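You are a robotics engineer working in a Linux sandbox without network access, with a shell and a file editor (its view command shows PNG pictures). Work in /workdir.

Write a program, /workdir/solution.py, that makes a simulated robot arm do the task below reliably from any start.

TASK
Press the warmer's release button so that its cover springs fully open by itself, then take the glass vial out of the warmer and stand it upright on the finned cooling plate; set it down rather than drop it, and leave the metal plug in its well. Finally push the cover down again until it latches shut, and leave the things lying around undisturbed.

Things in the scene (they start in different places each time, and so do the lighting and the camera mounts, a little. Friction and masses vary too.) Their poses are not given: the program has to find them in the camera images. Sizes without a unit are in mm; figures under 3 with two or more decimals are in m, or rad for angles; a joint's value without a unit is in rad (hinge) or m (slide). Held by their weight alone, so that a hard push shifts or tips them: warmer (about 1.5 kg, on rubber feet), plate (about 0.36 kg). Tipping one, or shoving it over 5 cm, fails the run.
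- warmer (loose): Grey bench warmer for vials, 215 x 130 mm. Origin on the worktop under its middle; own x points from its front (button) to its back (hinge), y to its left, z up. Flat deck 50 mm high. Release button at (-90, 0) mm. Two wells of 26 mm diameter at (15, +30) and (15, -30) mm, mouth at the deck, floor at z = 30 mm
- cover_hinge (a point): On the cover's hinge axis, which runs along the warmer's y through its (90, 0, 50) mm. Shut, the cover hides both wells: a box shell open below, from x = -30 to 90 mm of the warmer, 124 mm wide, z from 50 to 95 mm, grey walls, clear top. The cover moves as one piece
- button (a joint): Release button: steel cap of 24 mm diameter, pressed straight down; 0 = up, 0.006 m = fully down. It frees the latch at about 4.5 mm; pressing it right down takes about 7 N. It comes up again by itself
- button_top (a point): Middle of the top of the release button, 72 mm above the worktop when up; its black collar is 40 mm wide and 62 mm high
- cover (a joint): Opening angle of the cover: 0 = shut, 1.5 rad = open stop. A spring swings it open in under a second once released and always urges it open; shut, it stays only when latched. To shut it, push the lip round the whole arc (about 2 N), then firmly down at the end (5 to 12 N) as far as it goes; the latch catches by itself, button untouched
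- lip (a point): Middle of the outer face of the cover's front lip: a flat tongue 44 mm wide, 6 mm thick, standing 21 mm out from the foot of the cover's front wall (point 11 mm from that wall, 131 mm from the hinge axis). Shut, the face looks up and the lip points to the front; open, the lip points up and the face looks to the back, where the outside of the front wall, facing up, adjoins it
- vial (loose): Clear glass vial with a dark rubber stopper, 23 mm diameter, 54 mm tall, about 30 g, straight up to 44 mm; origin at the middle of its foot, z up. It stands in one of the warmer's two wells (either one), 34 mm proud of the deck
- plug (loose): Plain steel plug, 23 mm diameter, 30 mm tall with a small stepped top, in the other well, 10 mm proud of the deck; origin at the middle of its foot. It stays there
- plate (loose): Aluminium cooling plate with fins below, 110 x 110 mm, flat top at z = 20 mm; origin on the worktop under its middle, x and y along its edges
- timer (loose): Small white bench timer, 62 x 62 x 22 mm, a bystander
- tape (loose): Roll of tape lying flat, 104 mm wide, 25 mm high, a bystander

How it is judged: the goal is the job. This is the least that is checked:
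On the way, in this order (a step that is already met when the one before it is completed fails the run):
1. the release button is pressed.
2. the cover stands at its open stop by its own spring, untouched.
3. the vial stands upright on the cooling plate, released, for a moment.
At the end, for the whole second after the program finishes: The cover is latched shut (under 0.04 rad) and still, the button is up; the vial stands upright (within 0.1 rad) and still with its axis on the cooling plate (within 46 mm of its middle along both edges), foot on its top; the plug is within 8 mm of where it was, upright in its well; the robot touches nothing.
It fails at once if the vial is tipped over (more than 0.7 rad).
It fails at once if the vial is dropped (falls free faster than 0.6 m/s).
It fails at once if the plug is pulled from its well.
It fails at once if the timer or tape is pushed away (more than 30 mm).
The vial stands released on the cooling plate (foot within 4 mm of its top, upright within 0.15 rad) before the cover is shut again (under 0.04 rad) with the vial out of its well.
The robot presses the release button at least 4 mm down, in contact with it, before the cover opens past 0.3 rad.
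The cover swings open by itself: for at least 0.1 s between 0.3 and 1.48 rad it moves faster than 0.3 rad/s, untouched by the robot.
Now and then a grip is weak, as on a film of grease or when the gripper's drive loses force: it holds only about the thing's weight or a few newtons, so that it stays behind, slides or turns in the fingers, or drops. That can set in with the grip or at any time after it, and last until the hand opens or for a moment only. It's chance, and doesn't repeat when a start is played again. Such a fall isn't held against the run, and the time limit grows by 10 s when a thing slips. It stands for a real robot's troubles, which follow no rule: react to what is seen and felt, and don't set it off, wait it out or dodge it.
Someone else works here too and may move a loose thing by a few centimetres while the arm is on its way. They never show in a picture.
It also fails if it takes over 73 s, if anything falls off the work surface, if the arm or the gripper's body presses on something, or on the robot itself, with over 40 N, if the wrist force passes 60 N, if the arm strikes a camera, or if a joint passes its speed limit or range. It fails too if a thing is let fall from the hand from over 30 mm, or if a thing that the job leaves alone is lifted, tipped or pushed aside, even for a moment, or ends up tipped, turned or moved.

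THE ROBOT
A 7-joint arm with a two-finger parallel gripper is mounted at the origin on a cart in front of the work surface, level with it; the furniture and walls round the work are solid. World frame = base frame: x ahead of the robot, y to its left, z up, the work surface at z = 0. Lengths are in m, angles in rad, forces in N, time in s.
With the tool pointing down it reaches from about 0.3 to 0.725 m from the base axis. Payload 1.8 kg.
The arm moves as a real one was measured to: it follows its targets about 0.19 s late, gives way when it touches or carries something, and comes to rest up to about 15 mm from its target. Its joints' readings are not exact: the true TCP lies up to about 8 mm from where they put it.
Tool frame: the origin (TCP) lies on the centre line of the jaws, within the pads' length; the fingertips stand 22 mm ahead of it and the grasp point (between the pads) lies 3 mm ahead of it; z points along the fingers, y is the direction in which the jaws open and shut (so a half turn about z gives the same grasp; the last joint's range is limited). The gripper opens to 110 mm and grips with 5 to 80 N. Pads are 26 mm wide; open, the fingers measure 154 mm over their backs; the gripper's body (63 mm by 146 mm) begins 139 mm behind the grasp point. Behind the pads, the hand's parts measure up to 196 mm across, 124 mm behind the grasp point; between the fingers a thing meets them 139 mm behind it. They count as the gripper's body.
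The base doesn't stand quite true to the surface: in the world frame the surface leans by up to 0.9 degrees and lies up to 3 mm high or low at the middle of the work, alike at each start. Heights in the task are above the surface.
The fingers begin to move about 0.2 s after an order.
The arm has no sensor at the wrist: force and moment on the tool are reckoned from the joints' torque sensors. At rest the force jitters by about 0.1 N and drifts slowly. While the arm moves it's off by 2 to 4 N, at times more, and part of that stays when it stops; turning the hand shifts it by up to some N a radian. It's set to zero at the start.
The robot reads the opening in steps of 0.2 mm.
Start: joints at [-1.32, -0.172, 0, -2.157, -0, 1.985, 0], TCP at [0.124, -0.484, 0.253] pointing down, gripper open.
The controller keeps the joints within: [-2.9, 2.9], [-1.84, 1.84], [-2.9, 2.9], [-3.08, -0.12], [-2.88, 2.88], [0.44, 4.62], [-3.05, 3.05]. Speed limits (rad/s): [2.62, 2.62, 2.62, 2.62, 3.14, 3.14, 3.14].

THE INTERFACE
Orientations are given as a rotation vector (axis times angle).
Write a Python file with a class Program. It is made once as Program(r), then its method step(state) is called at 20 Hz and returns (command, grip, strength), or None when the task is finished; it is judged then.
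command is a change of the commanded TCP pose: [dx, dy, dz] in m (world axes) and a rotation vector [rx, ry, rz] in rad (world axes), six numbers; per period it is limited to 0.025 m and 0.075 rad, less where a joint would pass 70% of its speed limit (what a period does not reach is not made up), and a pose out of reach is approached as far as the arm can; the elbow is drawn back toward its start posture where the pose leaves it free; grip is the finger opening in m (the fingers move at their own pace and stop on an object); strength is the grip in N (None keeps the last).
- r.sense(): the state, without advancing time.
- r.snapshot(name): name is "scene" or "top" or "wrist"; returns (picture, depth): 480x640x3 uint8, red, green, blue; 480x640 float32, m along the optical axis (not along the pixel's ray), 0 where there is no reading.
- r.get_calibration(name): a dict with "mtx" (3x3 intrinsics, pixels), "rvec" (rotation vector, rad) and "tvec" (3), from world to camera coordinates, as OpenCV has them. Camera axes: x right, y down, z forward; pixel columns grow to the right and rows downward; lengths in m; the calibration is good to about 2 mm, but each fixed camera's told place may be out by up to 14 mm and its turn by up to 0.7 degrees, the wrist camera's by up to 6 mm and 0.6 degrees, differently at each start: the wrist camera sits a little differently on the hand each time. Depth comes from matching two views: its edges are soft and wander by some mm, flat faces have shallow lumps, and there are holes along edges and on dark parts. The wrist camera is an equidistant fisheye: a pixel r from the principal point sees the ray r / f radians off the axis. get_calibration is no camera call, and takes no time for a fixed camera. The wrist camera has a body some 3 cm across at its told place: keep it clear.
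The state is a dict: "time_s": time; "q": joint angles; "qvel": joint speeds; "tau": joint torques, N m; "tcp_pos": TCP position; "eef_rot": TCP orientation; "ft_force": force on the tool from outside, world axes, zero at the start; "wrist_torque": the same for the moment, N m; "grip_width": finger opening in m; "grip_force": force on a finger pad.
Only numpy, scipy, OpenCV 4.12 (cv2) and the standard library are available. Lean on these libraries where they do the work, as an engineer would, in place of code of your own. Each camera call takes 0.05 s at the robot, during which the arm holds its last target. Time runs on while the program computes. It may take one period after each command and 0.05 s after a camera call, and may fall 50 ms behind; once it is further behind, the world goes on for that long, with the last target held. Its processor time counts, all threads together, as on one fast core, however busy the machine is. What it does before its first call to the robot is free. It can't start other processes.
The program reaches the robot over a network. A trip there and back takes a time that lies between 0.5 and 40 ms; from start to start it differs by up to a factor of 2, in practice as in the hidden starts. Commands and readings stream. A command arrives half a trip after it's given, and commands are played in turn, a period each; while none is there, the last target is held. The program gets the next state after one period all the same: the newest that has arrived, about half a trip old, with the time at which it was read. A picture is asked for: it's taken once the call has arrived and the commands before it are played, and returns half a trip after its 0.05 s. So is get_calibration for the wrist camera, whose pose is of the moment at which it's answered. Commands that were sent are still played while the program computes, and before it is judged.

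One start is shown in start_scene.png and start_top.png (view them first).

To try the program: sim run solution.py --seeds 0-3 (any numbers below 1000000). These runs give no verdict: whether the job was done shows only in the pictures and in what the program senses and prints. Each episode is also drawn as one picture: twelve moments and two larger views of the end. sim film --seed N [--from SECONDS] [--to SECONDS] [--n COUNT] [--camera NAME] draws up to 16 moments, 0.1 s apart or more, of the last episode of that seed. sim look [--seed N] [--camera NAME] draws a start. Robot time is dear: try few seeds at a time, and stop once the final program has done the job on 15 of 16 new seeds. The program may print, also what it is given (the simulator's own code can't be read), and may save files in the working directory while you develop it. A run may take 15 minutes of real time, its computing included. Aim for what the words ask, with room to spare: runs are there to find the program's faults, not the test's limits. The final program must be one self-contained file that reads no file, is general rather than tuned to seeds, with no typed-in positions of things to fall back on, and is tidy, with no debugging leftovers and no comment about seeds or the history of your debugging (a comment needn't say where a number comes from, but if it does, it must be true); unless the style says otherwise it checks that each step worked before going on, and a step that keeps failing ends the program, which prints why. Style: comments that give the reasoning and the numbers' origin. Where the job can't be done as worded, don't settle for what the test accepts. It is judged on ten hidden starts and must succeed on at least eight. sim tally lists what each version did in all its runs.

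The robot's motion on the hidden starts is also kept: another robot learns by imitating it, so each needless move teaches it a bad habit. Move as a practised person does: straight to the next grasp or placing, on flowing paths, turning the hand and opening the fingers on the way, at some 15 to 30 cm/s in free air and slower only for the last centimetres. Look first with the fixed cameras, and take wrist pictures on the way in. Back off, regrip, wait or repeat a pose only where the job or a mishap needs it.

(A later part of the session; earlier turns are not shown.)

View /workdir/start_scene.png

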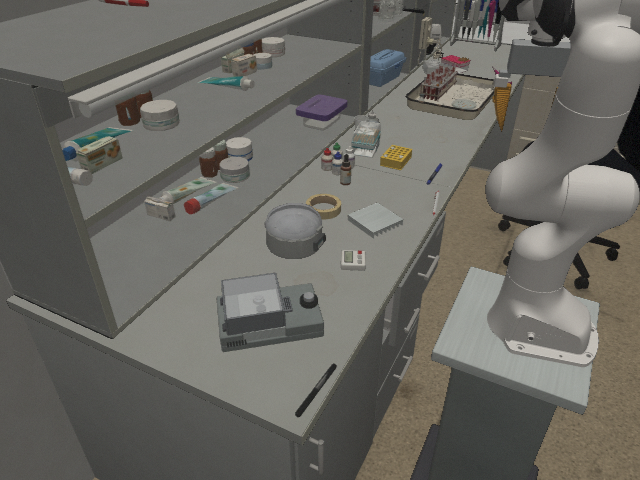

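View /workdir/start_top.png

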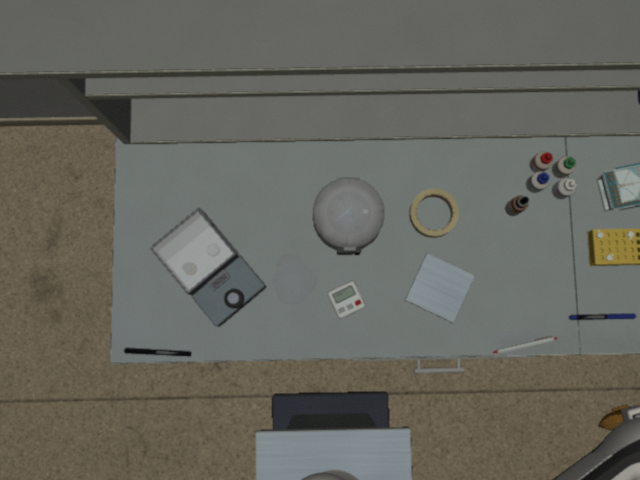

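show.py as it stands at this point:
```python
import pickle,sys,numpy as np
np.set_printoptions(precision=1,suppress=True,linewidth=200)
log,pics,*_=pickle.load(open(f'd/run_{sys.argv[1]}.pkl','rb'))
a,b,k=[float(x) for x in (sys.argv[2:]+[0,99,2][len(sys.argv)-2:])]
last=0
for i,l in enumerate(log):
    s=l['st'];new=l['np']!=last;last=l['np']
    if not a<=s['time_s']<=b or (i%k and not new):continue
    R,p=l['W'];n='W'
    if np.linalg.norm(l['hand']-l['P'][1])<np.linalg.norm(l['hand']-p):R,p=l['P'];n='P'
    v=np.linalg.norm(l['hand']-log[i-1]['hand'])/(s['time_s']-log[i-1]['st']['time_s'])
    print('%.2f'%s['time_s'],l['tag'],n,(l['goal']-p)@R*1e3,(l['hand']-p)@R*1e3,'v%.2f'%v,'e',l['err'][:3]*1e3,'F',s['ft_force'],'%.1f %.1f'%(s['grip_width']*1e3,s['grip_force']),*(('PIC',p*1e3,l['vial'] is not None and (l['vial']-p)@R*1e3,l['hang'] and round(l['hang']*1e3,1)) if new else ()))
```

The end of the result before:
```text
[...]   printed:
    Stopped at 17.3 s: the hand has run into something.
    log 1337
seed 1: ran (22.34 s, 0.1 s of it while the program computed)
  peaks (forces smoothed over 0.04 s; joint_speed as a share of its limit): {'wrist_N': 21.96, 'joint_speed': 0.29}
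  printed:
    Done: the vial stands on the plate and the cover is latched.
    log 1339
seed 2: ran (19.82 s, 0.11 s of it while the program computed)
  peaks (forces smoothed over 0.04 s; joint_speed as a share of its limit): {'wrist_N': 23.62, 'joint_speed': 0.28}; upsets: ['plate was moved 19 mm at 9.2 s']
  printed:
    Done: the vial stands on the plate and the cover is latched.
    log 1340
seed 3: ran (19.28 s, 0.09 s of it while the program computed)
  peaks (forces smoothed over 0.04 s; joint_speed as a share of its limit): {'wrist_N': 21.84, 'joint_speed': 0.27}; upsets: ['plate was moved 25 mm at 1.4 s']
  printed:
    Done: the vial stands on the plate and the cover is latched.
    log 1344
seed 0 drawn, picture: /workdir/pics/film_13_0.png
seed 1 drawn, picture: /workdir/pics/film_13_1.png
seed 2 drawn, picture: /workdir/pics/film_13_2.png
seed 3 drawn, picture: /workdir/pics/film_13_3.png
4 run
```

```bash
cd /workdir; python3 show.py 1337 3.5 99 2 | cut -c1-190 | grep -v 'v0.2[4-9]'
```

```bash
cd /workdir; python3 show.py 1340 13 99 1 | cut -c1-170; sim film --seed 2 --from 14 --to 18.5 --n 16
```

```text
3.54 open_cover/glide W [-93.3  -4.6  94.2] [-92.4  -1.5 121.5] v0.10 e [-7.6 -1.5  1.9] F [-11.6  -6.6  -0.5] 0.4 0.0 PIC [502.4 201.9   6.4] False None
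3.66 open_cover/glide W [-92.3  -3.2  90.7] [-90.   -3.2 109.7] v0.10 e [-6.9 -0.9  2.2] F [-10.4  -7.8  -0.6] 0.4 0.0
3.76 open_cover/glide W [-91.1  -1.6  84.8] [-89.1  -4.5 101. ] v0.08 e [-5.6 -0.2  3.2] F [-10.9  -7.7  -0.3] 0.4 0.0
3.86 open_cover/glide W [-90.6  -0.8  80.2] [-87.5  -4.6  93.9] v0.07 e [-4.3 -0.1  3.1] F [-11.6  -9.    0.7] 0.4 0.0
3.96 open_cover/glide W [-90.3  -0.4  80. ] [-86.5  -3.1  87.3] v0.07 e [-3.   0.1  2.9] F [-11.5  -8.    0.4] 0.4 0.0
4.06 open_cover/press W [-90.3  -0.4  76. ] [-86.8  -0.7  81.5] v0.06 e [-2.5  0.4  2.7] F [-11.1  -6.4  -0.5] 0.4 0.0
4.16 open_cover/press W [-90.3  -0.4  72. ] [-87.9   1.3  78. ] v0.03 e [-2.5  0.4  2.7] F [-10.4  -7.1  -0.1] 0.4 0.0
4.26 open_cover/press W [-90.3  -0.4  68. ] [-88.4   1.9  75.9] v0.02 e [-2.5  0.4  2.7] F [-8.9 -8.7 -0.5] 0.4 0.0
4.36 open_cover/press W [-90.3  -0.4  64. ] [-88.6   1.5  73.7] v0.03 e [-2.5  0.4  2.7] F [-11.6  -8.4  -2.1] 0.4 0.0
4.46 open_cover/press W [-90.3  -0.4  60. ] [-88.7   0.8  70.6] v0.03 e [-2.5  0.4  2.7] F [-10.9  -7.9   3.2] 0.4 1.7
4.56 open_cover/press W [-90.3  -0.4  56. ] [-88.5   0.9  68.4] v0.02 e [-2.5  0.4  2.7] F [-12.4  -7.8   5. ] 0.4 2.4
4.66 open_cover/press W [-90.3  -0.4  52. ] [-88.5   0.9  66.8] v0.02 e [-2.5  0.4  2.7] F [-14.2  -8.1   5.7] 0.4 2.9
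4.76 open_cover/press W [-90.3  -0.4  48. ] [-88.5   0.9  64.8] v0.02 e [-2.5  0.4  2.7] F [-12.8  -8.1   4.9] 0.4 3.1
4.86 open_cover/wait W [-90.3  -0.4  48. ] [-88.3   0.9  63.9] v0.00 e [-2.5  0.4  2.7] F [-16.8  -8.7  14.2] 0.4 7.3
4.96 open_cover/glide W [-90.   -0.5  70. ] [-88.3   0.9  64. ] v0.00 e [-2.5  0.4  2.7] F [-16.7  -8.   12.1] 0.4 6.7
5.06 open_cover/glide W [-90.   -0.3  84. ] [-88.1   0.9  64.5] v0.01 e [-2.5  0.4  2.7] F [-15.6  -9.    7.6] 0.4 4.5
5.16 open_cover/glide W [-90.   -0.1  97.9] [-87.9   0.8  65.9] v0.02 e [-2.5  0.4  2.7] F [-15.7  -8.6   3.8] 0.4 2.7
5.26 open_cover/glide W [-90.   0. 107.] [-87.9   0.7  70.6] v0.06 e [-2.5  0.4  2.7] F [-12.6  -8.8   0.5] 0.4 1.1
5.31 move_vial/pick_from_well/glide W [-83.3  -1.8 107.9] [-87.2   0.3  74.5] v0.08 e [-2.5  0.4  2.7] F [-9.6 -7.5 -3.9] 0.4 0.0 PIC [502.4 201.9   6.4] [ 15.5 -28.4  29.5] None
5.42 move_vial/pick_from_well/glide W [-74.7  -4.1 109. ] [-84.7  -1.4  86.1] v0.10 e [-1.4  0.6  0.2] F [-11.   -9.4  -1.3] 0.4 0.0
5.53 move_vial/pick_from_well/glide W [-55.5  -9.3 111.1] [-82.2  -2.7  94.7] v0.08 e [ 0.2  0.7 -3.3] F [-11.4  -9.2  -1. ] 0.4 0.0
5.62 move_vial/pick_from_well/glide W [-36.2 -14.5 112.6] [-76.9  -3.8 101.8] v0.10 e [ 0.7  0.7 -4. ] F [-11.9  -7.6  -3.8] 7.4 0.0
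5.72 move_vial/pick_from_well/glide W [-16.9 -19.7 113.1] [-66.9  -6.  110.6] v0.15 e [-0.5  0.6 -3.2] F [-10.9  -8.3   0.2] 40.6 0.0
5.83 move_vial/pick_from_well/glide W [ -0.2 -24.2 111.8] [-51.8 -10.1 118.9] v0.18 e [-2.7  0.4 -1. ] F [-12.2  -8.   -1.2] 50.5 0.0
5.92 move_vial/pick_from_well/glide W [ 11.1 -27.3 108.3] [-33.8 -15.3 123.8] v0.20 e [-4.6  0.   2. ] F [-11.6  -7.7  -1.2] 51.7 0.0
6.03 move_vial/pick_from_well/glide W [ 15.5 -28.4 102.2] [-15.1 -20.6 123.7] v0.19 e [-6.2 -0.3  4.7] F [-12.4  -6.9   0. ] 51.9 0.0
6.12 move_vial/pick_from_well/glide W [ 15.5 -28.4  90.7] [  1.3 -25.1 118. ] v0.18 e [-6.9 -0.6  6.3] F [-10.3  -8.6  -0.4] 51.9 0.0
6.22 move_vial/pick_from_well/glide W [ 15.5 -28.4  81. ] [ 12.  -27.8 107.1] v0.15 e [-6.8 -0.6  6.2] F [-10.9  -9.1  -0.5] 51.9 0.0
6.28 move_vial/pick_from_well/glide W [ 14.8 -27.8  77.7] [ 12.9 -26.7 101.1] v0.14 e [-6.6 -0.7  5.7] F [-9.3 -6.5  0.4] 51.9 0.0 PIC [504.1 200.9   5.5] [ 15.7 -30.2  29.9] None
6.39 move_vial/pick_from_well/glide W [ 15.1 -28.5  74. ] [ 13.  -26.6  84.6] v0.14 e [-6.7 -0.7  4.3] F [-10.3  -9.1  -1.1] 51.9 0.0
6.49 move_vial/pick_from_well/glide W [ 15.4 -29.4  68. ] [ 12.4 -25.6  74.2] v0.09 e [-7.3 -0.6  2.1] F [-11.2  -8.    0. ] 51.9 0.0
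6.59 move_vial/pick_from_well/glide W [ 15.5 -29.8  63.3] [ 14.2 -25.8  68.6] v0.05 e [-7.4  0.   0.1] F [-11.4  -7.4   0. ] 51.9 0.0
6.69 move_vial/pick_from_well/glide W [ 15.6 -30.   59.7] [ 17.9 -27.1  66.1] v0.05 e [-6.6  0.8 -0.8] F [-10.9  -6.7  -1.2] 51.9 0.0
6.79 move_vial/pick_from_well/glide W [ 15.6 -30.1  57.1] [ 20.9 -28.8  64.7] v0.03 e [-5.1  1.5 -0.5] F [-12.8  -7.7  -0.3] 51.9 0.0
6.89 move_vial/pick_from_well/wait W [ 15.7 -30.2  56.9] [ 22.  -30.1  63. ] v0.02 e [-3.5  2.   0.1] F [-11.6  -6.8   0.8] 51.9 0.0
6.99 move_vial/pick_from_well/wait W [ 15.7 -30.2  56.9] [ 21.3 -30.6  60.3] v0.03 e [-2.2  2.4  0.6] F [-11.6  -7.5  -1.1] 51.9 0.0
7.09 move_vial/pick_from_well/wait W [ 15.7 -30.2  56.9] [ 19.9 -30.6  57.6] v0.03 e [-1.4  2.6  0.6] F [-11.9  -6.9  -0.2] 51.9 0.0
7.19 move_vial/pick_from_well/wait W [ 15.7 -30.2  56.9] [ 18.7 -30.4  55.5] v0.02 e [-0.8  2.8  0.1] F [-10.2  -6.7  -0.5] 51.9 0.0
7.29 move_vial/pick_from_well/wait W [ 15.7 -30.2  56.9] [ 18.  -30.3  54.3] v0.01 e [-0.3  3.  -0.7] F [-10.2  -7.7  -1.2] 51.9 0.0
7.39 move_vial/pick_from_well/wait W [ 15.7 -30.2  56.9] [ 17.9 -30.4  53.7] v0.00 e [-0.1  3.1 -1.1] F [-10.   -8.3  -0.8] 45.2 0.0
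7.49 move_vial/set_on_plate/glide W [ 15.7 -30.2  58.9] [ 18.  -30.6  53.5] v0.00 e [-0.1  3.1 -1.1] F [-9.7 -8.2 -0.6] 20.3 25.0
7.59 move_vial/set_on_plate/glide W [ 15.7 -30.2  68.9] [ 18.2 -30.9  53.5] v0.00 e [-0.1  3.1 -1.1] F [-9.3 -7.4 -0.6] 20.3 25.0
7.69 move_vial/set_on_plate/glide W [ 15.7 -30.2  85.7] [ 18.4 -31.3  54. ] v0.01 e [-0.1  3.1 -1.1] F [-9.  -6.9 -1.9] 20.3 25.0
7.79 move_vial/set_on_plate/glide W [ 14.5 -31.6  99.2] [ 19.1 -31.4  57. ] v0.04 e [-0.1  3.1 -1.1] F [-11.6  -5.9  -3.4] 20.3 25.0
7.89 move_vial/set_on_plate/glide W [  9.  -38.1 108. ] [ 19.1 -31.5  65.1] v0.10 e [-0.1  3.1 -1.1] F [-11.4  -6.6  -3.8] 20.3 25.0
7.99 move_vial/set_on_plate/glide W [ -2.  -51.4 112.5] [ 18.2 -32.9  78.3] v0.14 e [ 0.7  3.  -4.2] F [-11.2  -6.6  -2.6] 20.3 25.0
8.09 move_vial/set_on_plate/glide W [-18.5 -71.4 112.7] [ 17.1 -38.8  92.9] v0.16 e [ 2.6  2.7 -7.4] F [-10.9  -4.7  -1. ] 20.3 25.0
8.19 move_vial/set_on_plate/glide W [-36.4 -93.  112.7] [ 12.4 -50.9 105.5] v0.19 e [ 5.3  2.4 -7.4] F [-10.   -5.4  -0.8] 20.3 25.0
8.39 move_vial/set_on_plate/glide W [ -72.  -136.2  112.6] [-15.6 -91.2 115.8] v0.30 e [12.2  1.5 -5.3] F [-10.7  -4.2  -1. ] 20.3 25.0
8.49 move_vial/set_on_plate/glide W [ -89.8 -157.9  112.5] [ -37.7 -115.2  114.6] v0.33 e [14.6 -0.6 -4.9] F [-10.1  -4.   -0.9] 20.3 25.0
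8.59 move_vial/set_on_plate/glide W [-107.6 -179.5  112.5] [ -61.9 -137.9  112.5] v0.33 e [15.6 -3.5 -5.1] F [-10.1  -4.7  -2. ] 20.3 25.0
8.69 move_vial/set_on_plate/glide W [-125.4 -201.1  112.4] [ -85.2 -158.1  111.1] v0.30 e [15.3 -6.4 -5.6] F [-10.2  -4.4  -0.8] 20.3 25.0
9.35 move_vial/set_on_plate/glide P [ 23.3  25.1 104.7] [ 53.4  74.7 112.7] v0.19 e [ 5.  -5.8 -3.5] F [-7.  -1.9 -2.4] 20.3 25.0
9.45 move_vial/set_on_plate/glide P [ 12.   11.9 101.2] [ 42.3  60.6 112.3] v0.18 e [ 3.6 -3.8 -2.6] F [-7.7 -1.1 -0.7] 20.3 25.0
9.55 move_vial/set_on_plate/glide P [ 4.2  2.9 96.8] [ 30.7  45.1 111.5] v0.20 e [ 2.5 -1.4 -1.2] F [-9.2 -0.4 -0.4] 20.3 25.0
9.65 move_vial/set_on_plate/glide P [ 0.5 -0.9 91.1] [ 18.1  29.9 108.5] v0.20 e [1.3 0.9 0.1] F [-8.9 -3.2  0. ] 20.3 25.0
9.75 move_vial/set_on_plate/glide P [ 0.2 -0.6 80.4] [  7.   17.8 103.2] v0.16 e [-0.3  2.7  0.9] F [-8.7 -3.2 -0.7] 20.3 25.0
9.85 move_vial/set_on_plate/glide P [ 0.1 -0.3 71. ] [ 0.   9.9 96.3] v0.12 e [-1.9  3.9  1.2] F [-7.6 -1.6  0.5] 20.3 25.0
9.95 move_vial/set_on_plate/glide P [ 4.5  0.9 64.4] [ 4.   6.9 88.3] v0.10 e [-3.1  4.6  1.6] F [-7.9 -2.5 -0.3] 20.3 25.0 PIC [ 416.9 -227.6    7.3] [279.  317.5  33.2] 24.0
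10.12 move_vial/set_on_plate/glide P [ 2.2  0.4 58.4] [ 4.5  4.4 71.8] v0.09 e [-3.8  5.1  1.5] F [-6.1 -0.6 -1.6] 20.3 25.0
10.22 move_vial/set_on_plate/glide P [ 1.1  0.2 53.8] [ 4.3  3.9 64.2] v0.07 e [-4.1  5.8  1.2] F [-7.6 -2.4 -1.7] 20.3 25.0
10.32 move_vial/set_on_plate/glide P [ 0.5  0.1 50.3] [ 2.9  2.1 58.6] v0.06 e [-4.2  6.   0.3] F [-7.6 -1.5 -0. ] 20.3 25.0
10.42 move_vial/set_on_plate/press P [ 0.4  0.1 48.5] [ 1.  -0.4 54.2] v0.05 e [-4.1  5.6 -0.1] F [-7.4 -0.9 -0.6] 20.3 25.0
10.52 move_vial/set_on_plate/press P [ 0.4  0.1 45.5] [-0.7 -2.4 51.1] v0.04 e [-4.1  5.6 -0.1] F [-8.1 -0.2 -1.5] 20.3 25.0
10.62 move_vial/set_on_plate/press P [ 0.4  0.1 42.5] [-1.6 -3.6 49.1] v0.02 e [-4.1  5.6 -0.1] F [-7.6 -0.8  0.2] 20.3 25.0
10.72 move_vial/set_on_plate/press P [ 0.4  0.1 39.5] [-1.6 -4.4 47.4] v0.02 e [-4.1  5.6 -0.1] F [-7.6 -1.2  1.4] 20.3 25.0
10.82 move_vial/set_on_plate/press P [ 0.4  0.1 36.5] [-1.2 -4.9 45.4] v0.02 e [-4.1  5.6 -0.1] F [-7.9 -1.1  0.7] 20.3 25.0
10.92 move_vial/set_on_plate/wait P [ 0.4 -0.1 42.9] [-1.  -5.3 42.8] v0.03 e [-4.1  5.6 -0.1] F [-8.7  0.1  4.7] 20.3 25.0
11.02 move_vial/set_on_plate/wait P [ 0.4 -0.1 42.9] [-0.2 -6.6 42.8] v0.01 e [-4.1  5.6 -0.1] F [-7.6 -0.7  2.9] 20.3 25.0
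11.12 move_vial/set_on_plate/wait P [ 0.4 -0.1 42.9] [-0.1 -6.6 42.8] v0.00 e [-4.1  5.6 -0.1] F [-8.3 -0.8  1.4] 20.3 25.0
11.22 move_vial/set_on_plate/glide P [ 0.4 -0.1 44.9] [-0.2 -6.6 42.7] v0.00 e [-4.1  5.6 -0.1] F [-8.4 -0.8 -2.8] 41.6 0.0
11.32 move_vial/set_on_plate/glide P [ 0.3 -0.1 54.9] [-0.1 -6.6 42.7] v0.00 e [-4.1  5.6 -0.1] F [-8.4 -1.5 -2.8] 50.7 0.0
11.42 move_vial/set_on_plate/glide P [ 0.2 -0.  72.9] [-0.1 -6.6 42.8] v0.00 e [-3.2  3.4 -0.3] F [-8.9 -1.3 -2.7] 51.9 0.0
11.52 move_vial/set_on_plate/glide P [ 0. -0. 94.] [ 0.8 -7.4 44.4] v0.03 e [-2.2  1.9 -2. ] F [-7.8 -0.9 -2.6] 51.9 0.0
11.57 shut_cover/glide P [  0.9   0.4 103.8] [ 1.2 -7.6 47.2] v0.06 e [-1.7  1.2 -3.5] F [-7.2 -0.7 -4.4] 51.9 0.0 PIC [ 416.9 -227.6    7.3] [-1.  -5.2 19.2] 24.0
11.68 shut_cover/glide P [  3.4   1.9 113.3] [ 2.3 -7.2 62.3] v0.13 e [-0.8  0.5 -5.6] F [-6.5 -1.  -1.5] 51.9 0.0
11.78 shut_cover/glide P [ 13.9   8.6 132.1] [ 4.3 -7.8 79.9] v0.18 e [  1.3  -1.1 -10.1] F [-5.4 -1.5 -2.5] 51.9 0.0
11.88 shut_cover/glide P [ 31.8  20.6 149.5] [ 6.6 -5.3 98.7] v0.20 e [  2.9  -1.8 -11.2] F [-7.  -3.4 -1. ] 51.9 0.0
12.28 shut_cover/glide P [118.1  79.1 189. ] [ 62.1  39.6 175.7] v0.30 e [ 4.3 -4.4 -6.4] F [-8.3 -4.5 -0.2] 51.9 0.0
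12.38 shut_cover/glide P [140.7  94.5 195.1] [ 84.   57.6 184.9] v0.30 e [ 3.9 -3.8 -4.7] F [-10.3  -4.4  -1.8] 51.9 0.0
13.08 shut_cover/glide W [  34.7 -133.5  224.3] [ -19.2 -180.5  214.6] v0.30 e [-5.  -2.7 -0.2] F [-10.4  -5.2   0.1] 0.4 0.0
13.18 shut_cover/glide W [  53.4 -112.9  227.2] [   3.2 -160.8  218. ] v0.30 e [-5.4 -2.4 -0.5] F [-10.2  -6.5  -0.3] 0.4 0.0
13.23 shut_cover/glide W [ 64.7 -97.  228.4] [  17.7 -143.4  219.8] v0.30 e [-5.5 -2.  -0.6] F [-11.   -6.2  -0.7] 0.4 0.0 PIC [503.7 192.    5. ] [-250.7 -353.3   18.3] 24.0
13.34 shut_cover/glide W [ 72.1 -87.  229.2] [  40.  -120.1  223.7] v0.30 e [-5.6 -0.8 -0.7] F [-10.9  -4.9  -0.4] 0.4 0.0
13.44 shut_cover/glide W [ 84.5 -64.  229.5] [  56.  -101.8  225.8] v0.22 e [-6.1  0.3 -1.1] F [-12.2  -4.8  -1.2] 0.4 0.0
13.54 shut_cover/glide W [ 92.9 -41.7 228. ] [ 68.  -87.3 227.1] v0.18 e [-6.4  2.  -1.5] F [-9.8 -7.1 -1.8] 0.4 0.0
13.64 shut_cover/glide W [ 96.8 -26.6 224.9] [ 74.5 -75.  227.4] v0.20 e [-6.3  2.6 -1.8] F [-11.1  -9.2  -1.1] 0.4 0.0 PIC [506.3 195.9   5.7] [-261.7 -350.7   18.8] 24.0
13.81 shut_cover/glide W [103.6 -11.4 221.1] [ 90.9 -42.9 225.9] v0.20 e [-5.8  3.4 -2.1] F [-11.9  -6.6   0.1] 0.4 0.0
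13.91 shut_cover/glide W [107.6  -2.2 215.2] [ 96.7 -28.6 224.1] v0.14 e [-5.6  3.2 -2.3] F [-11.2  -9.   -0.3] 0.4 0.0
14.01 shut_cover/glide W [108.5  -0.3 207. ] [102.  -16.8 221.7] v0.13 e [-5.4  3.8 -2.6] F [-9.7 -8.1 -1.4] 0.4 0.0
14.11 shut_cover/glide W [108.7  -0.1 199.3] [105.4  -6.3 217.7] v0.11 e [-5.5  3.7 -2.6] F [-11.3  -7.1   0.4] 0.4 0.0
14.21 shut_cover/glide W [108.8  -0.1 193.3] [105.3   0.3 211.6] v0.09 e [-6.4  3.9 -2.4] F [-11.5  -6.8  -0.9] 0.4 0.0
14.31 shut_cover/glide W [108.8  -0.  188.6] [105.8   1.9 205.1] v0.07 e [-7.3  4.2 -1.9] F [-11.7  -7.3  -0.1] 0.4 0.0
14.41 shut_cover/glide W [108.9  -0.  184.9] [108.5   0.2 199.1] v0.07 e [-7.   4.2 -1.1] F [-10.3  -8.5   0.1] 0.4 0.0
14.51 shut_cover/glide W [108.9  -0.  182.1] [111.4  -2.1 193.4] v0.07 e [-5.7  4.  -0.6] F [-11.4  -8.2   0.7] 0.4 0.0
14.61 shut_cover/wait W [108.9  -0.  181.9] [112.9  -3.3 188.2] v0.05 e [-4.3  3.6 -0.3] F [-9.9 -8.8 -0.5] 0.4 0.0
14.71 shut_cover/wait W [108.9  -0.  181.9] [113.1  -3.1 183.9] v0.04 e [-3.1  3.4 -0.4] F [-12.   -7.9  -0.7] 0.4 0.0
14.81 shut_cover/glide W [103.1  -0.  180.4] [113.1  -1.8 180.8] v0.03 e [-2.   3.6 -0.8] F [-10.5  -8.3   0.9] 0.4 0.0
14.91 shut_cover/glide W [ 89.7   0.  180.1] [113.3  -0.7 179. ] v0.02 e [-1.   4.  -1.6] F [-10.3  -8.9  -0.4] 0.4 0.0
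15.01 shut_cover/glide W [ 74.7   0.  180.5] [112.   -0.4 177. ] v0.03 e [ 0.4  4.6 -2.7] F [-10.3  -6.9   0.1] 0.4 0.0
15.11 shut_cover/glide W [ 59.7  -0.  179.2] [105.6  -1.5 175.2] v0.08 e [ 3.   5.4 -3.8] F [-10.5  -8.   -0.4] 0.4 0.0
15.21 shut_cover/glide W [ 45.1  -0.  176.1] [ 95.2  -3.4 175.2] v0.11 e [ 6.4  6.  -5.1] F [-8.7 -7.1 -0.3] 0.4 0.8
15.31 shut_cover/glide W [ 30.9   0.  171.1] [ 82.9  -5.  176.8] v0.13 e [10.5  6.6 -5.5] F [-7.8 -7.4 -1.6] 0.4 0.8
15.41 shut_cover/glide W [ 17.5   0.  164.4] [ 67.2  -5.9 177.6] v0.16 e [14.2  6.8 -5.1] F [-9.3 -6.6 -2. ] 0.4 0.8
15.51 shut_cover/glide W [  4.9   0.  156.3] [ 49.3  -5.8 176.1] v0.18 e [16.7  6.7 -4.2] F [-8.  -7.1 -1.4] 0.4 0.8
15.61 shut_cover/glide W [ -6.7  -0.  146.8] [ 30.7  -5.4 171.7] v0.19 e [18.1  6.1 -3.1] F [-8.6 -6.2  2.4] 0.4 0.7
15.71 shut_cover/glide W [-17.3  -0.  136.2] [ 12.4  -4.9 165. ] v0.19 e [18.3  5.1 -1.9] F [-8.1 -7.   2.5] 0.4 0.7
15.81 shut_cover/glide W [-26.6   0.  124.4] [ -3.5  -4.2 156. ] v0.18 e [17.7  3.9 -0.8] F [-10.3  -8.6   1.7] 0.4 0.7
15.91 shut_cover/glide W [-34.4  -0.  111.6] [-16.9  -3.4 144.8] v0.17 e [16.8  2.7 -0.2] F [-10.9  -6.9   1.1] 0.4 0.7
16.01 shut_cover/glide W [-40.7   0.   98.1] [-27.9  -2.7 131.9] v0.17 e [15.6  1.6  0. ] F [-10.   -7.4   2.5] 0.4 0.7
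16.11 shut_cover/glide W [-44.8   0.   86.4] [-36.8  -2.2 118.2] v0.16 e [14.4  0.5 -0.1] F [-10.7  -8.8   1.8] 0.4 0.7
16.21 shut_cover/glide W [-47.   0.  77.] [-44.1  -1.6 104.9] v0.15 e [13.1 -0.4 -0.2] F [-10.7  -7.6   1. ] 0.4 0.7
16.31 shut_cover/glide W [-48.4   0.   69.7] [-50.2  -0.9  93.8] v0.12 e [11.5 -1.4  0.2] F [-11.5  -8.6   0.9] 0.4 0.7
16.41 shut_cover/glide W [-49.4  -0.   63.9] [-54.   -0.3  85.1] v0.09 e [ 9.6 -2.2  1.1] F [-8.8 -7.5 -0.4] 0.4 0.7
16.51 shut_cover/press W [-49.5  -0.   60.5] [-55.7   0.1  78. ] v0.07 e [ 7.8 -3.   2.3] F [-9.1 -7.7  0.4] 0.4 0.8
16.61 shut_cover/press W [-49.5  -0.   55.5] [-56.6   0.1  71.7] v0.06 e [ 7.8 -3.   2.3] F [-11.   -7.6   0.8] 0.4 0.8
16.71 shut_cover/press W [-49.5  -0.   50.5] [-56.7   0.1  67.7] v0.03 e [ 7.8 -3.   2.3] F [-14.   -8.4   8.5] 0.4 4.9
16.81 shut_cover/press W [-49.5  -0.   45.5] [-56.7   0.2  66.9] v0.01 e [ 7.8 -3.   2.3] F [-14.2  -9.3   8.2] 0.4 4.9
16.91 shut_cover/press W [-49.5  -0.   40.5] [-56.7   0.2  66.3] v0.01 e [ 7.8 -3.   2.3] F [-13.9 -10.7  10.3] 0.4 5.2
17.01 shut_cover/press W [-49.5  -0.   35.5] [-56.8   0.2  64.5] v0.02 e [ 7.8 -3.   2.3] F [-14.9 -12.1  13.1] 0.4 6.3
17.11 shut_cover/wait W [-49.5  -0.   35.5] [-56.9   0.3  62. ] v0.02 e [ 7.8 -3.   2.3] F [-16.6 -10.6  19. ] 0.4 9.2
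17.21 shut_cover/wait W [-49.5  -0.   35.5] [-55.6   1.   55.2] v0.10 e [ 7.8 -3.   2.3] F [-11.6  -8.2   2.6] 0.4 1.1
17.31 shut_cover/rise/glide W [-49.3  -0.3  52.7] [-55.3   0.8  49.8] v0.02 e [ 7.8 -3.   2.3] F [-18.  -10.6  21.5] 0.4 11.8
```

```text
13.00 shut_cover/glide P [ 194.7 -238.3  217. ] [ 154.9 -179.9  207.9] v0.26 e [ 4.   9.1 -4.7] F [-0.5 -0.3 -1.5] 11.5 0.0
13.05 shut_cover/glide P [ 203.9 -248.7  219.1] [ 163.5 -189.8  211.2] v0.27 e [ 2.9  9.1 -4.2] F [0.1 1.1 0.9] 4.0 0.0
13.10 shut_cover/glide W [  -2.3 -188.7  216.5] [ -56.1 -236.3  210.5] v0.27 e [ 1.9  9.1 -3.6] F [-0.5  0.5  0.5] 1.4 0.0
13.15 shut_cover/glide W [   6.7 -178.1  218.4] [ -46.8 -226.4  213.1] v0.28 e [ 0.9  9.1 -3. ] F [-0.4  0.8  0.5] 0.4 0.0
13.20 shut_cover/glide W [  15.6 -167.5  220.2] [ -37.4 -216.4  215.3] v0.28 e [-0.   9.1 -2.4] F [-1.9  1.9 -1.1] 0.4 0.0
13.25 shut_cover/glide W [  24.4 -156.7  221.9] [ -27.9 -206.4  217.2] v0.28 e [-0.9  9.  -1.9] F [-0.9  2.   1.6] 0.4 0.0
13.30 shut_cover/glide W [  33.  -145.8  223.5] [ -18.5 -196.4  218.8] v0.28 e [-1.7  8.9 -1.5] F [-1.3  0.6  0. ] 0.4 0.0
13.35 shut_cover/glide W [  41.5 -134.7  225. ] [  -9.1 -186.3  220. ] v0.28 e [-2.5  8.8 -1.2] F [-0.6  0.2 -0.6] 0.4 0.0
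13.40 shut_cover/glide W [  49.7 -123.5  226.4] [   0.2 -176.2  221.1] v0.28 e [-3.2  8.7 -1. ] F [-0.9  0.5  0.2] 0.4 0.0
13.45 shut_cover/glide W [  57.7 -112.1  227.6] [   9.4 -166.1  222.1] v0.28 e [-3.8  8.5 -0.9] F [-2.1  1.5 -0.2] 0.4 0.0
13.50 shut_cover/glide W [ 66.1 -97.7 229.4] [  19.1 -151.6  224. ] v0.28 e [-4.4  8.2 -0.9] F [-1.3  0.8  0.1] 0.4 0.0 PIC [491.1 198.9   0.9] [-235.7 -426.8   18.9] 23.
13.62 shut_cover/glide W [ 73.1 -86.5 229.9] [  39.8 -127.6  226.2] v0.27 e [-4.7  8.5 -0.9] F [ 1.1  3.8 -1. ] 0.4 0.0
13.67 shut_cover/glide W [ 79.5 -74.6 230. ] [  47.4 -118.3  226.9] v0.24 e [-5.1  8.  -1.1] F [ 0.4  2.1 -0.4] 0.4 0.0
13.72 shut_cover/glide W [ 84.9 -62.2 229.7] [  53.6 -110.6  227.2] v0.20 e [-5.7  6.6 -1.4] F [-1.7  2.2 -1. ] 0.4 0.0
13.77 shut_cover/glide W [ 89.4 -50.5 228.9] [  59.2 -103.6  227.5] v0.18 e [-5.9  6.1 -1.7] F [ 0.4  0.9 -1. ] 0.4 0.0
13.82 shut_cover/glide W [ 93.5 -40.  227.9] [ 64.7 -96.3 227.8] v0.18 e [-6.   6.  -1.9] F [-0.6  0.1  0.4] 0.4 0.0
13.87 shut_cover/glide W [ 97.1 -30.6 226.6] [ 70.5 -87.8 228.2] v0.21 e [-6.   5.6 -2. ] F [-0.8  1.2 -0.8] 0.4 0.0
13.92 shut_cover/glide W [ 98.5 -22.8 224.6] [ 73.5 -78.2 227.9] v0.23 e [-5.9  4.9 -2.1] F [ 0.7  0.3 -1.3] 0.4 0.0 PIC [493.6 200.2   1.3] [-242.7 -424.3   19.7] 23.3
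14.03 shut_cover/glide W [101.8 -15.4 222.9] [ 86.8 -51.7 227.1] v0.25 e [-5.7  5.1 -2.2] F [ 0.3  3.9 -0.3] 0.4 0.0
14.08 shut_cover/glide W [104.6  -9.2 220.6] [ 91.  -41.3 226.3] v0.22 e [-5.6  5.  -2.3] F [-0.4  3.3  0.3] 0.4 0.0
14.13 shut_cover/glide W [106.7  -4.3 217.8] [ 94.3 -32.9 225.3] v0.18 e [-5.6  4.4 -2.3] F [-0.3  3.1  1.2] 0.4 0.0
14.18 shut_cover/glide W [108.   -1.2 214.5] [ 97.1 -26.  224.3] v0.15 e [-5.6  4.5 -2.4] F [-0.7  1.8  0.2] 0.4 0.0
14.23 shut_cover/glide W [108.6  -0.1 210.9] [ 99.7 -20.1 223.1] v0.13 e [-5.6  4.9 -2.5] F [-0.3  2.1 -0.9] 0.4 0.0
14.28 shut_cover/glide W [108.7  -0.  206.3] [101.9 -14.7 221.7] v0.12 e [-5.7  5.  -2.6] F [-2.5  2.5  0.4] 0.4 0.0
14.33 shut_cover/glide W [108.7  -0.  202.3] [103.5  -9.9 219.8] v0.11 e [-5.7  4.8 -2.6] F [-0.9  2.3  0. ] 0.4 0.0
14.38 shut_cover/glide W [108.8  -0.  198.7] [104.4  -5.7 217.5] v0.10 e [-6.   4.5 -2.5] F [-1.3  3.4  1.8] 0.4 0.0
14.43 shut_cover/glide W [108.8  -0.  195.6] [104.4  -2.6 214.6] v0.09 e [-6.4  4.3 -2.5] F [-2.5  2.9 -0.4] 0.4 0.0
14.48 shut_cover/glide W [108.8  -0.  192.9] [104.2  -0.7 211.4] v0.07 e [-6.9  4.1 -2.3] F [-0.5  1.9  0.8] 0.4 0.0
14.53 shut_cover/glide W [108.8  -0.  190.4] [104.7   0.  208.2] v0.07 e [-7.4  4.  -2. ] F [-2.5  2.8  0.2] 0.4 0.0
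14.58 shut_cover/glide W [108.8  -0.  188.3] [105.9  -0.  205. ] v0.07 e [-7.5  4.  -1.6] F [-1.5  4.2  1. ] 0.4 0.0
14.63 shut_cover/glide W [108.9  -0.  186.4] [107.4  -0.6 201.9] v0.07 e [-7.3  3.9 -1.1] F [-0.4  2.1  0.4] 0.4 0.0
14.68 shut_cover/glide W [108.9  -0.  184.7] [109.2  -1.3 198.9] v0.07 e [-6.8  3.8 -0.8] F [-1.4  1.5 -0.6] 0.4 0.0
14.73 shut_cover/glide W [108.9  -0.  183.2] [110.7  -2.1 195.9] v0.07 e [-6.2  3.7 -0.5] F [-0.8  2.9 -0.2] 0.4 0.0
14.78 shut_cover/glide W [108.9  -0.  182.2] [111.9  -2.7 192.9] v0.07 e [-5.5  3.6 -0.3] F [-2.8  2.1  0. ] 0.4 0.0
14.83 shut_cover/glide W [108.9  -0.  181.9] [112.7  -3.1 190.1] v0.06 e [-4.8  3.5 -0.2] F [-2.5  1.2  0.1] 0.4 0.0
14.88 shut_cover/wait W [108.9  -0.  181.9] [113.   -3.2 187.5] v0.05 e [-4.1  3.4 -0.1] F [-0.8  2.4  0.4] 0.4 0.0
14.93 shut_cover/wait W [108.9  -0.  181.9] [113.   -3.1 185.2] v0.05 e [-3.5  3.3 -0.2] F [-1.   2.7 -0.9] 0.4 0.0
14.98 shut_cover/wait W [108.9  -0.  181.9] [113.   -2.8 183.2] v0.04 e [-2.9  3.3 -0.3] F [-2.   3.1  0.8] 0.4 0.0
15.03 shut_cover/glide W [107.   -0.  181.3] [112.9  -2.3 181.6] v0.03 e [-2.4  3.3 -0.5] F [-2.6  2.8  0.3] 0.4 0.0
15.08 shut_cover/glide W [103.1  -0.  180.4] [112.9  -1.9 180.4] v0.03 e [-1.9  3.4 -0.8] F [-2.5  3.6 -0.2] 0.4 0.0
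15.13 shut_cover/glide W [ 97.1  -0.  179.6] [113.   -1.5 179.5] v0.02 e [-1.4  3.6 -1.2] F [-2.9  2.4  0.2] 0.4 0.0
15.18 shut_cover/glide W [ 89.7   0.  180.1] [113.1  -1.2 178.8] v0.02 e [-0.9  3.7 -1.7] F [-2.8  1.9  1.7] 0.4 0.0
15.23 shut_cover/glide W [ 82.2   0.  180.5] [112.9  -1.1 177.9] v0.02 e [-0.3  3.9 -2.2] F [0.2 2.  1.4] 0.4 0.0
15.28 shut_cover/glide W [ 74.7   0.  180.5] [111.7  -1.3 177. ] v0.03 e [ 0.6  4.2 -2.7] F [-0.3  3.7  0. ] 0.4 0.0
15.33 shut_cover/glide W [ 67.2   0.  180.1] [109.2  -1.8 176. ] v0.05 e [ 1.7  4.4 -3.3] F [-0.   3.9 -0.7] 0.4 0.0
15.38 shut_cover/glide W [ 59.7  -0.  179.2] [105.4  -2.5 175.3] v0.08 e [ 3.1  4.7 -3.8] F [1.7 3.4 1.4] 0.4 0.4
15.43 shut_cover/glide W [ 52.4   0.  177.8] [100.6  -3.5 175.3] v0.10 e [ 4.9  5.  -4.4] F [-0.   2.9 -0.3] 0.4 0.1
15.48 shut_cover/glide W [ 45.1   0.  176.1] [ 95.5  -4.5 175.9] v0.11 e [ 6.8  5.3 -4.9] F [0.5 5.2 1.2] 0.4 1.0
15.53 shut_cover/glide W [ 37.9  -0.  173.8] [ 89.7  -5.2 176.7] v0.12 e [ 8.9  5.6 -5.1] F [ 0.3  3.9 -0.5] 0.4 0.9
15.58 shut_cover/glide W [ 30.9   0.  171.1] [ 82.9  -5.5 177.3] v0.14 e [10.9  5.9 -5.2] F [ 1.3  4.4 -1.3] 0.4 0.9
15.63 shut_cover/glide W [ 24.1  -0.  167.9] [ 75.2  -5.6 177.7] v0.15 e [12.8  6.2 -5.1] F [ 1.   3.4 -0.8] 0.4 0.9
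15.68 shut_cover/glide W [ 17.5   0.  164.4] [ 66.8  -5.5 177.6] v0.17 e [14.3  6.4 -4.8] F [ 2.6  2.7 -0.4] 0.4 0.9
15.73 shut_cover/glide W [ 11.1   0.  160.5] [ 57.9  -5.4 177.1] v0.18 e [15.7  6.4 -4.5] F [1.1 3.3 0.3] 0.4 0.9
15.78 shut_cover/glide W [  4.9   0.  156.3] [ 48.8  -5.2 175.8] v0.18 e [16.7  6.4 -4. ] F [0.1 4.  0.6] 0.4 0.9
15.83 shut_cover/glide W [ -1.    0.  151.7] [ 39.6  -5.  173.9] v0.19 e [17.5  6.2 -3.5] F [1.9 3.7 0.2] 0.4 0.9
15.88 shut_cover/glide W [ -6.7  -0.  146.8] [ 30.6  -4.8 171.3] v0.19 e [18.1  6.  -3. ] F [1.2 4.3 0.8] 0.4 0.8
15.93 shut_cover/glide W [-12.2  -0.  141.7] [ 21.8  -4.5 168. ] v0.19 e [18.4  5.6 -2.5] F [0.3 2.3 0.4] 0.4 0.8
15.98 shut_cover/glide W [-17.3  -0.  136.2] [ 12.9  -4.2 164.1] v0.19 e [18.4  5.2 -2. ] F [-0.   3.4  2.4] 0.4 0.7
16.03 shut_cover/glide W [-22.1  -0.  130.4] [  4.2  -3.9 159.7] v0.19 e [18.2  4.6 -1.7] F [-1.6  3.3  2.8] 0.4 0.7
16.08 shut_cover/glide W [-26.6   0.  124.4] [ -3.7  -3.5 154.9] v0.19 e [17.7  4.1 -1.3] F [0.2 2.8 1.6] 0.4 0.7
16.13 shut_cover/glide W [-30.7  -0.  118.1] [-10.9  -3.1 149.7] v0.18 e [17.2  3.5 -1. ] F [-0.3  2.1  0.4] 0.4 0.7
16.18 shut_cover/glide W [-34.4  -0.  111.6] [-17.4  -2.7 144.1] v0.17 e [16.6  2.9 -0.8] F [0.9 3.3 2.2] 0.4 0.7
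16.23 shut_cover/glide W [-37.8  -0.  104.9] [-23.2  -2.3 138.2] v0.17 e [15.9  2.3 -0.6] F [1.2 1.3 1.3] 0.4 0.7
16.28 shut_cover/glide W [-40.7   0.   98.1] [-28.4  -2.  132. ] v0.16 e [15.3  1.8 -0.5] F [0.2 1.9 1.6] 0.4 0.7
16.33 shut_cover/glide W [-43.   -0.   91.9] [-33.   -1.6 125.5] v0.16 e [14.6  1.4 -0.4] F [-1.   3.6  1.5] 0.4 0.7
16.38 shut_cover/glide W [-44.8  -0.   86.4] [-37.   -1.3 118.8] v0.16 e [14.   0.9 -0.4] F [-1.9  1.7  1.3] 0.4 0.7
16.43 shut_cover/glide W [-46.   -0.   81.5] [-40.6  -1.1 112.1] v0.15 e [13.3  0.5 -0.4] F [-0.4  4.9  1.8] 0.4 0.7
16.48 shut_cover/glide W [-47.  -0.  77.] [-44.1  -0.9 105.7] v0.15 e [12.6  0.1 -0.3] F [0.  1.5 2.5] 0.4 0.7
16.53 shut_cover/glide W [-47.8  -0.   73.1] [-47.4  -0.6  99.9] v0.13 e [11.8 -0.3 -0. ] F [-0.6  2.9  1.2] 0.4 0.7
16.58 shut_cover/glide W [-48.4  -0.   69.7] [-50.2  -0.4  94.7] v0.12 e [11.  -0.8  0.4] F [-1.6  3.9  1.1] 0.4 0.7
16.63 shut_cover/glide W [-48.9  -0.   66.6] [-52.4  -0.2  90.1] v0.10 e [10.  -1.2  0.9] F [-0.7  1.8  1.7] 0.4 0.7
16.68 shut_cover/glide W [-49.4  -0.   63.9] [-53.9   0.1  85.8] v0.09 e [ 9.1 -1.7  1.4] F [-0.4  1.5  1.2] 0.4 0.7
16.73 shut_cover/glide W [-49.5  -0.   63. ] [-54.9   0.2  82. ] v0.08 e [ 8.2 -2.   2. ] F [-0.7  1.5  1.4] 0.4 0.8
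16.78 shut_cover/press W [-49.5  -0.   60.5] [-55.4   0.3  78.4] v0.07 e [ 7.3 -2.4  2.6] F [-1.3  1.1  1.8] 0.4 0.8
16.83 shut_cover/press W [-49.5  -0.   58. ] [-55.9   0.4  74.9] v0.07 e [ 7.3 -2.4  2.6] F [-1.6  1.7  3. ] 0.4 1.3
16.88 shut_cover/press W [-49.5  -0.   55.5] [-55.8   0.4  72.4] v0.05 e [ 7.3 -2.4  2.6] F [-3.6  0.8 10.7] 0.4 5.3
16.93 shut_cover/press W [-49.5  -0.   53. ] [-55.9   0.4  71.3] v0.02 e [ 7.3 -2.4  2.6] F [-4.5  0.4 11.8] 0.4 5.2
16.98 shut_cover/press W [-49.5  -0.   50.5] [-56.    0.4  70.9] v0.01 e [ 7.3 -2.4  2.6] F [-3.5  0.4 10. ] 0.4 4.9
17.03 shut_cover/press W [-49.5  -0.   48. ] [-55.9   0.5  70.7] v0.01 e [ 7.3 -2.4  2.6] F [-4.1 -0.1  9.9] 0.4 5.4
17.08 shut_cover/press W [-49.5  -0.   45.5] [-55.8   0.5  70.4] v0.01 e [ 7.3 -2.4  2.6] F [-4.8  0.3 11.9] 0.4 5.7
17.13 shut_cover/press W [-49.5  -0.   43. ] [-55.8   0.4  69.9] v0.01 e [ 7.3 -2.4  2.6] F [-5.4 -0.1 12.3] 0.4 6.3
17.18 shut_cover/press W [-49.5  -0.   40.5] [-55.9   0.5  69. ] v0.02 e [ 7.3 -2.4  2.6] F [-6.2 -0.  12.3] 0.4 6.3
17.23 shut_cover/press W [-49.5  -0.   38. ] [-56.    0.5  67.8] v0.02 e [ 7.3 -2.4  2.6] F [-5.9  0.4 13.1] 0.4 6.6
17.28 shut_cover/wait W [-49.5  -0.   38. ] [-56.    0.5  66.6] v0.02 e [ 7.3 -2.4  2.6] F [-7.  -0.7 18.5] 0.4 9.4
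17.33 shut_cover/wait W [-49.5  -0.   38. ] [-55.9   0.5  65.8] v0.02 e [ 7.3 -2.4  2.6] F [-2.   2.8  3.6] 0.4 0.0
17.38 shut_cover/wait W [-49.5  -0.   38. ] [-54.8   0.8  62.6] v0.07 e [ 7.3 -2.4  2.6] F [-1.3  2.   2.2] 0.4 0.0
17.43 shut_cover/wait W [-49.5  -0.   38. ] [-54.6   1.4  57.2] v0.11 e [ 7.3 -2.4  2.6] F [-3.1 -0.1  8.9] 0.4 6.0
17.48 shut_cover/rise/glide W [-49.3  -0.3  55.8] [-54.3   1.2  53.9] v0.07 e [ 7.3 -2.4  2.6] F [-6.5 -1.3 22.2] 0.4 13.2
17.53 shut_cover/rise/glide W [-49.3  -0.3  59.8] [-53.9   1.   54.2] v0.01 e [ 7.3 -2.4  2.6] F [-9.7 -0.8 22.9] 0.4 11.8
17.58 shut_cover/rise/glide W [-49.3  -0.3  65.8] [-53.7   1.2  55.4] v0.02 e [ 7.3 -2.4  2.6] F [-8.7 -2.6 18.1] 0.4 9.3
17.63 shut_cover/rise/glide W [-49.3  -0.3  73.8] [-54.    1.1  56.8] v0.03 e [ 7.3 -2.4  2.6] F [-5.7 -0.3 11.3] 0.4 6.2
17.68 shut_cover/rise/glide W [-49.3  -0.3  83.3] [-54.1   1.   58.4] v0.03 e [ 7.3 -2.4  2.6] F [-4.   1.3  5.3] 0.4 2.9
17.73 shut_cover/rise/glide W [-49.3  -0.3  91.3] [-54.1   1.1  59.6] v0.02 e [ 7.3 -2.4  2.6] F [-2.6  1.7  1.2] 0.4 0.9
17.78 shut_cover/rise/glide W [-49.3  -0.3  98.1] [-54.1   1.1  60.7] v0.02 e [ 7.3 -2.4  2.6] F [-3.4  2.   0.6] 0.4 0.8
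17.83 shut_cover/rise/glide W [-49.3  -0.3 103.6] [-54.1   1.   62.6] v0.04 e [ 7.3 -2.4  2.6] F [-1.3  1.5 -1.8] 0.4 0.0
17.88 shut_cover/rise/glide W [-49.3  -0.3 107.9] [-53.8   0.9  65.7] v0.06 e [ 7.3 -2.4  2.6] F [-1.5  2.7 -2.6] 0.4 0.0
17.93 shut_cover/rise/glide W [-49.3  -0.3 111. ] [-53.2   0.8  70.3] v0.09 e [ 6.5 -2.6 -0.2] F [-2.4  1.7 -2.8] 0.4 0.0
17.98 shut_cover/rise/glide W [-49.3  -0.3 112.8] [-52.4   0.6  76.1] v0.12 e [ 6.  -2.8 -2.7] F [-1.3  3.9 -1.3] 0.4 0.0
18.03 shut_cover/rise/glide W [-49.3  -0.3 113.5] [-51.3   0.3  82.5] v0.13 e [ 5.9 -2.8 -4.8] F [-0.7  1.4 -0.5] 0.4 0.0
18.08 shut_cover/rise/glide W [-49.3  -0.3 113.8] [-50.4   0.1  89.1] v0.13 e [ 6.  -2.8 -6.2] F [-1.5  3.1  0.1] 0.4 0.0
18.13 shut_cover/rise/wait W [-49.3  -0.3 113.8] [-49.7  -0.2  95.7] v0.13 e [ 6.1 -2.8 -7. ] F [-0.5  2.6 -0.3] 0.4 0.0
18.18 shut_cover/rise/wait W [-49.3  -0.3 113.8] [-49.1  -0.3 101.8] v0.12 e [ 6.3 -2.8 -7.4] F [-1.7  3.8  0.4] 0.4 0.0
18.23 shut_cover/rise/wait W [-49.3  -0.3 113.8] [-48.6  -0.5 107. ] v0.11 e [ 6.4 -2.8 -7.4] F [-0.7  3.1  0.7] 0.4 0.0
18.28 shut_cover/rise/wait W [-49.3  -0.3 113.8] [-48.3  -0.5 111.1] v0.08 e [ 6.5 -2.7 -7.1] F [-1.   2.8  0.2] 0.4 0.0
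18.33 shut_cover/rise/wait W [-49.3  -0.3 113.8] [-48.3  -0.6 114. ] v0.06 e [ 6.6 -2.7 -6.7] F [-1.1  2.9 -0.2] 0.4 0.0
18.38  W [-48.   -6.9 112. ] [-47.4  -7.1 113.9] v0.03 e [ 6.6 -2.7 -6.2] F [-1.2  3.3  0.8] 0.4 0.0 PIC [489.6 205.4   3. ] [-237.3 -433.    19. ] 23.3
picture: /workdir/pics/part_0_2.png
```

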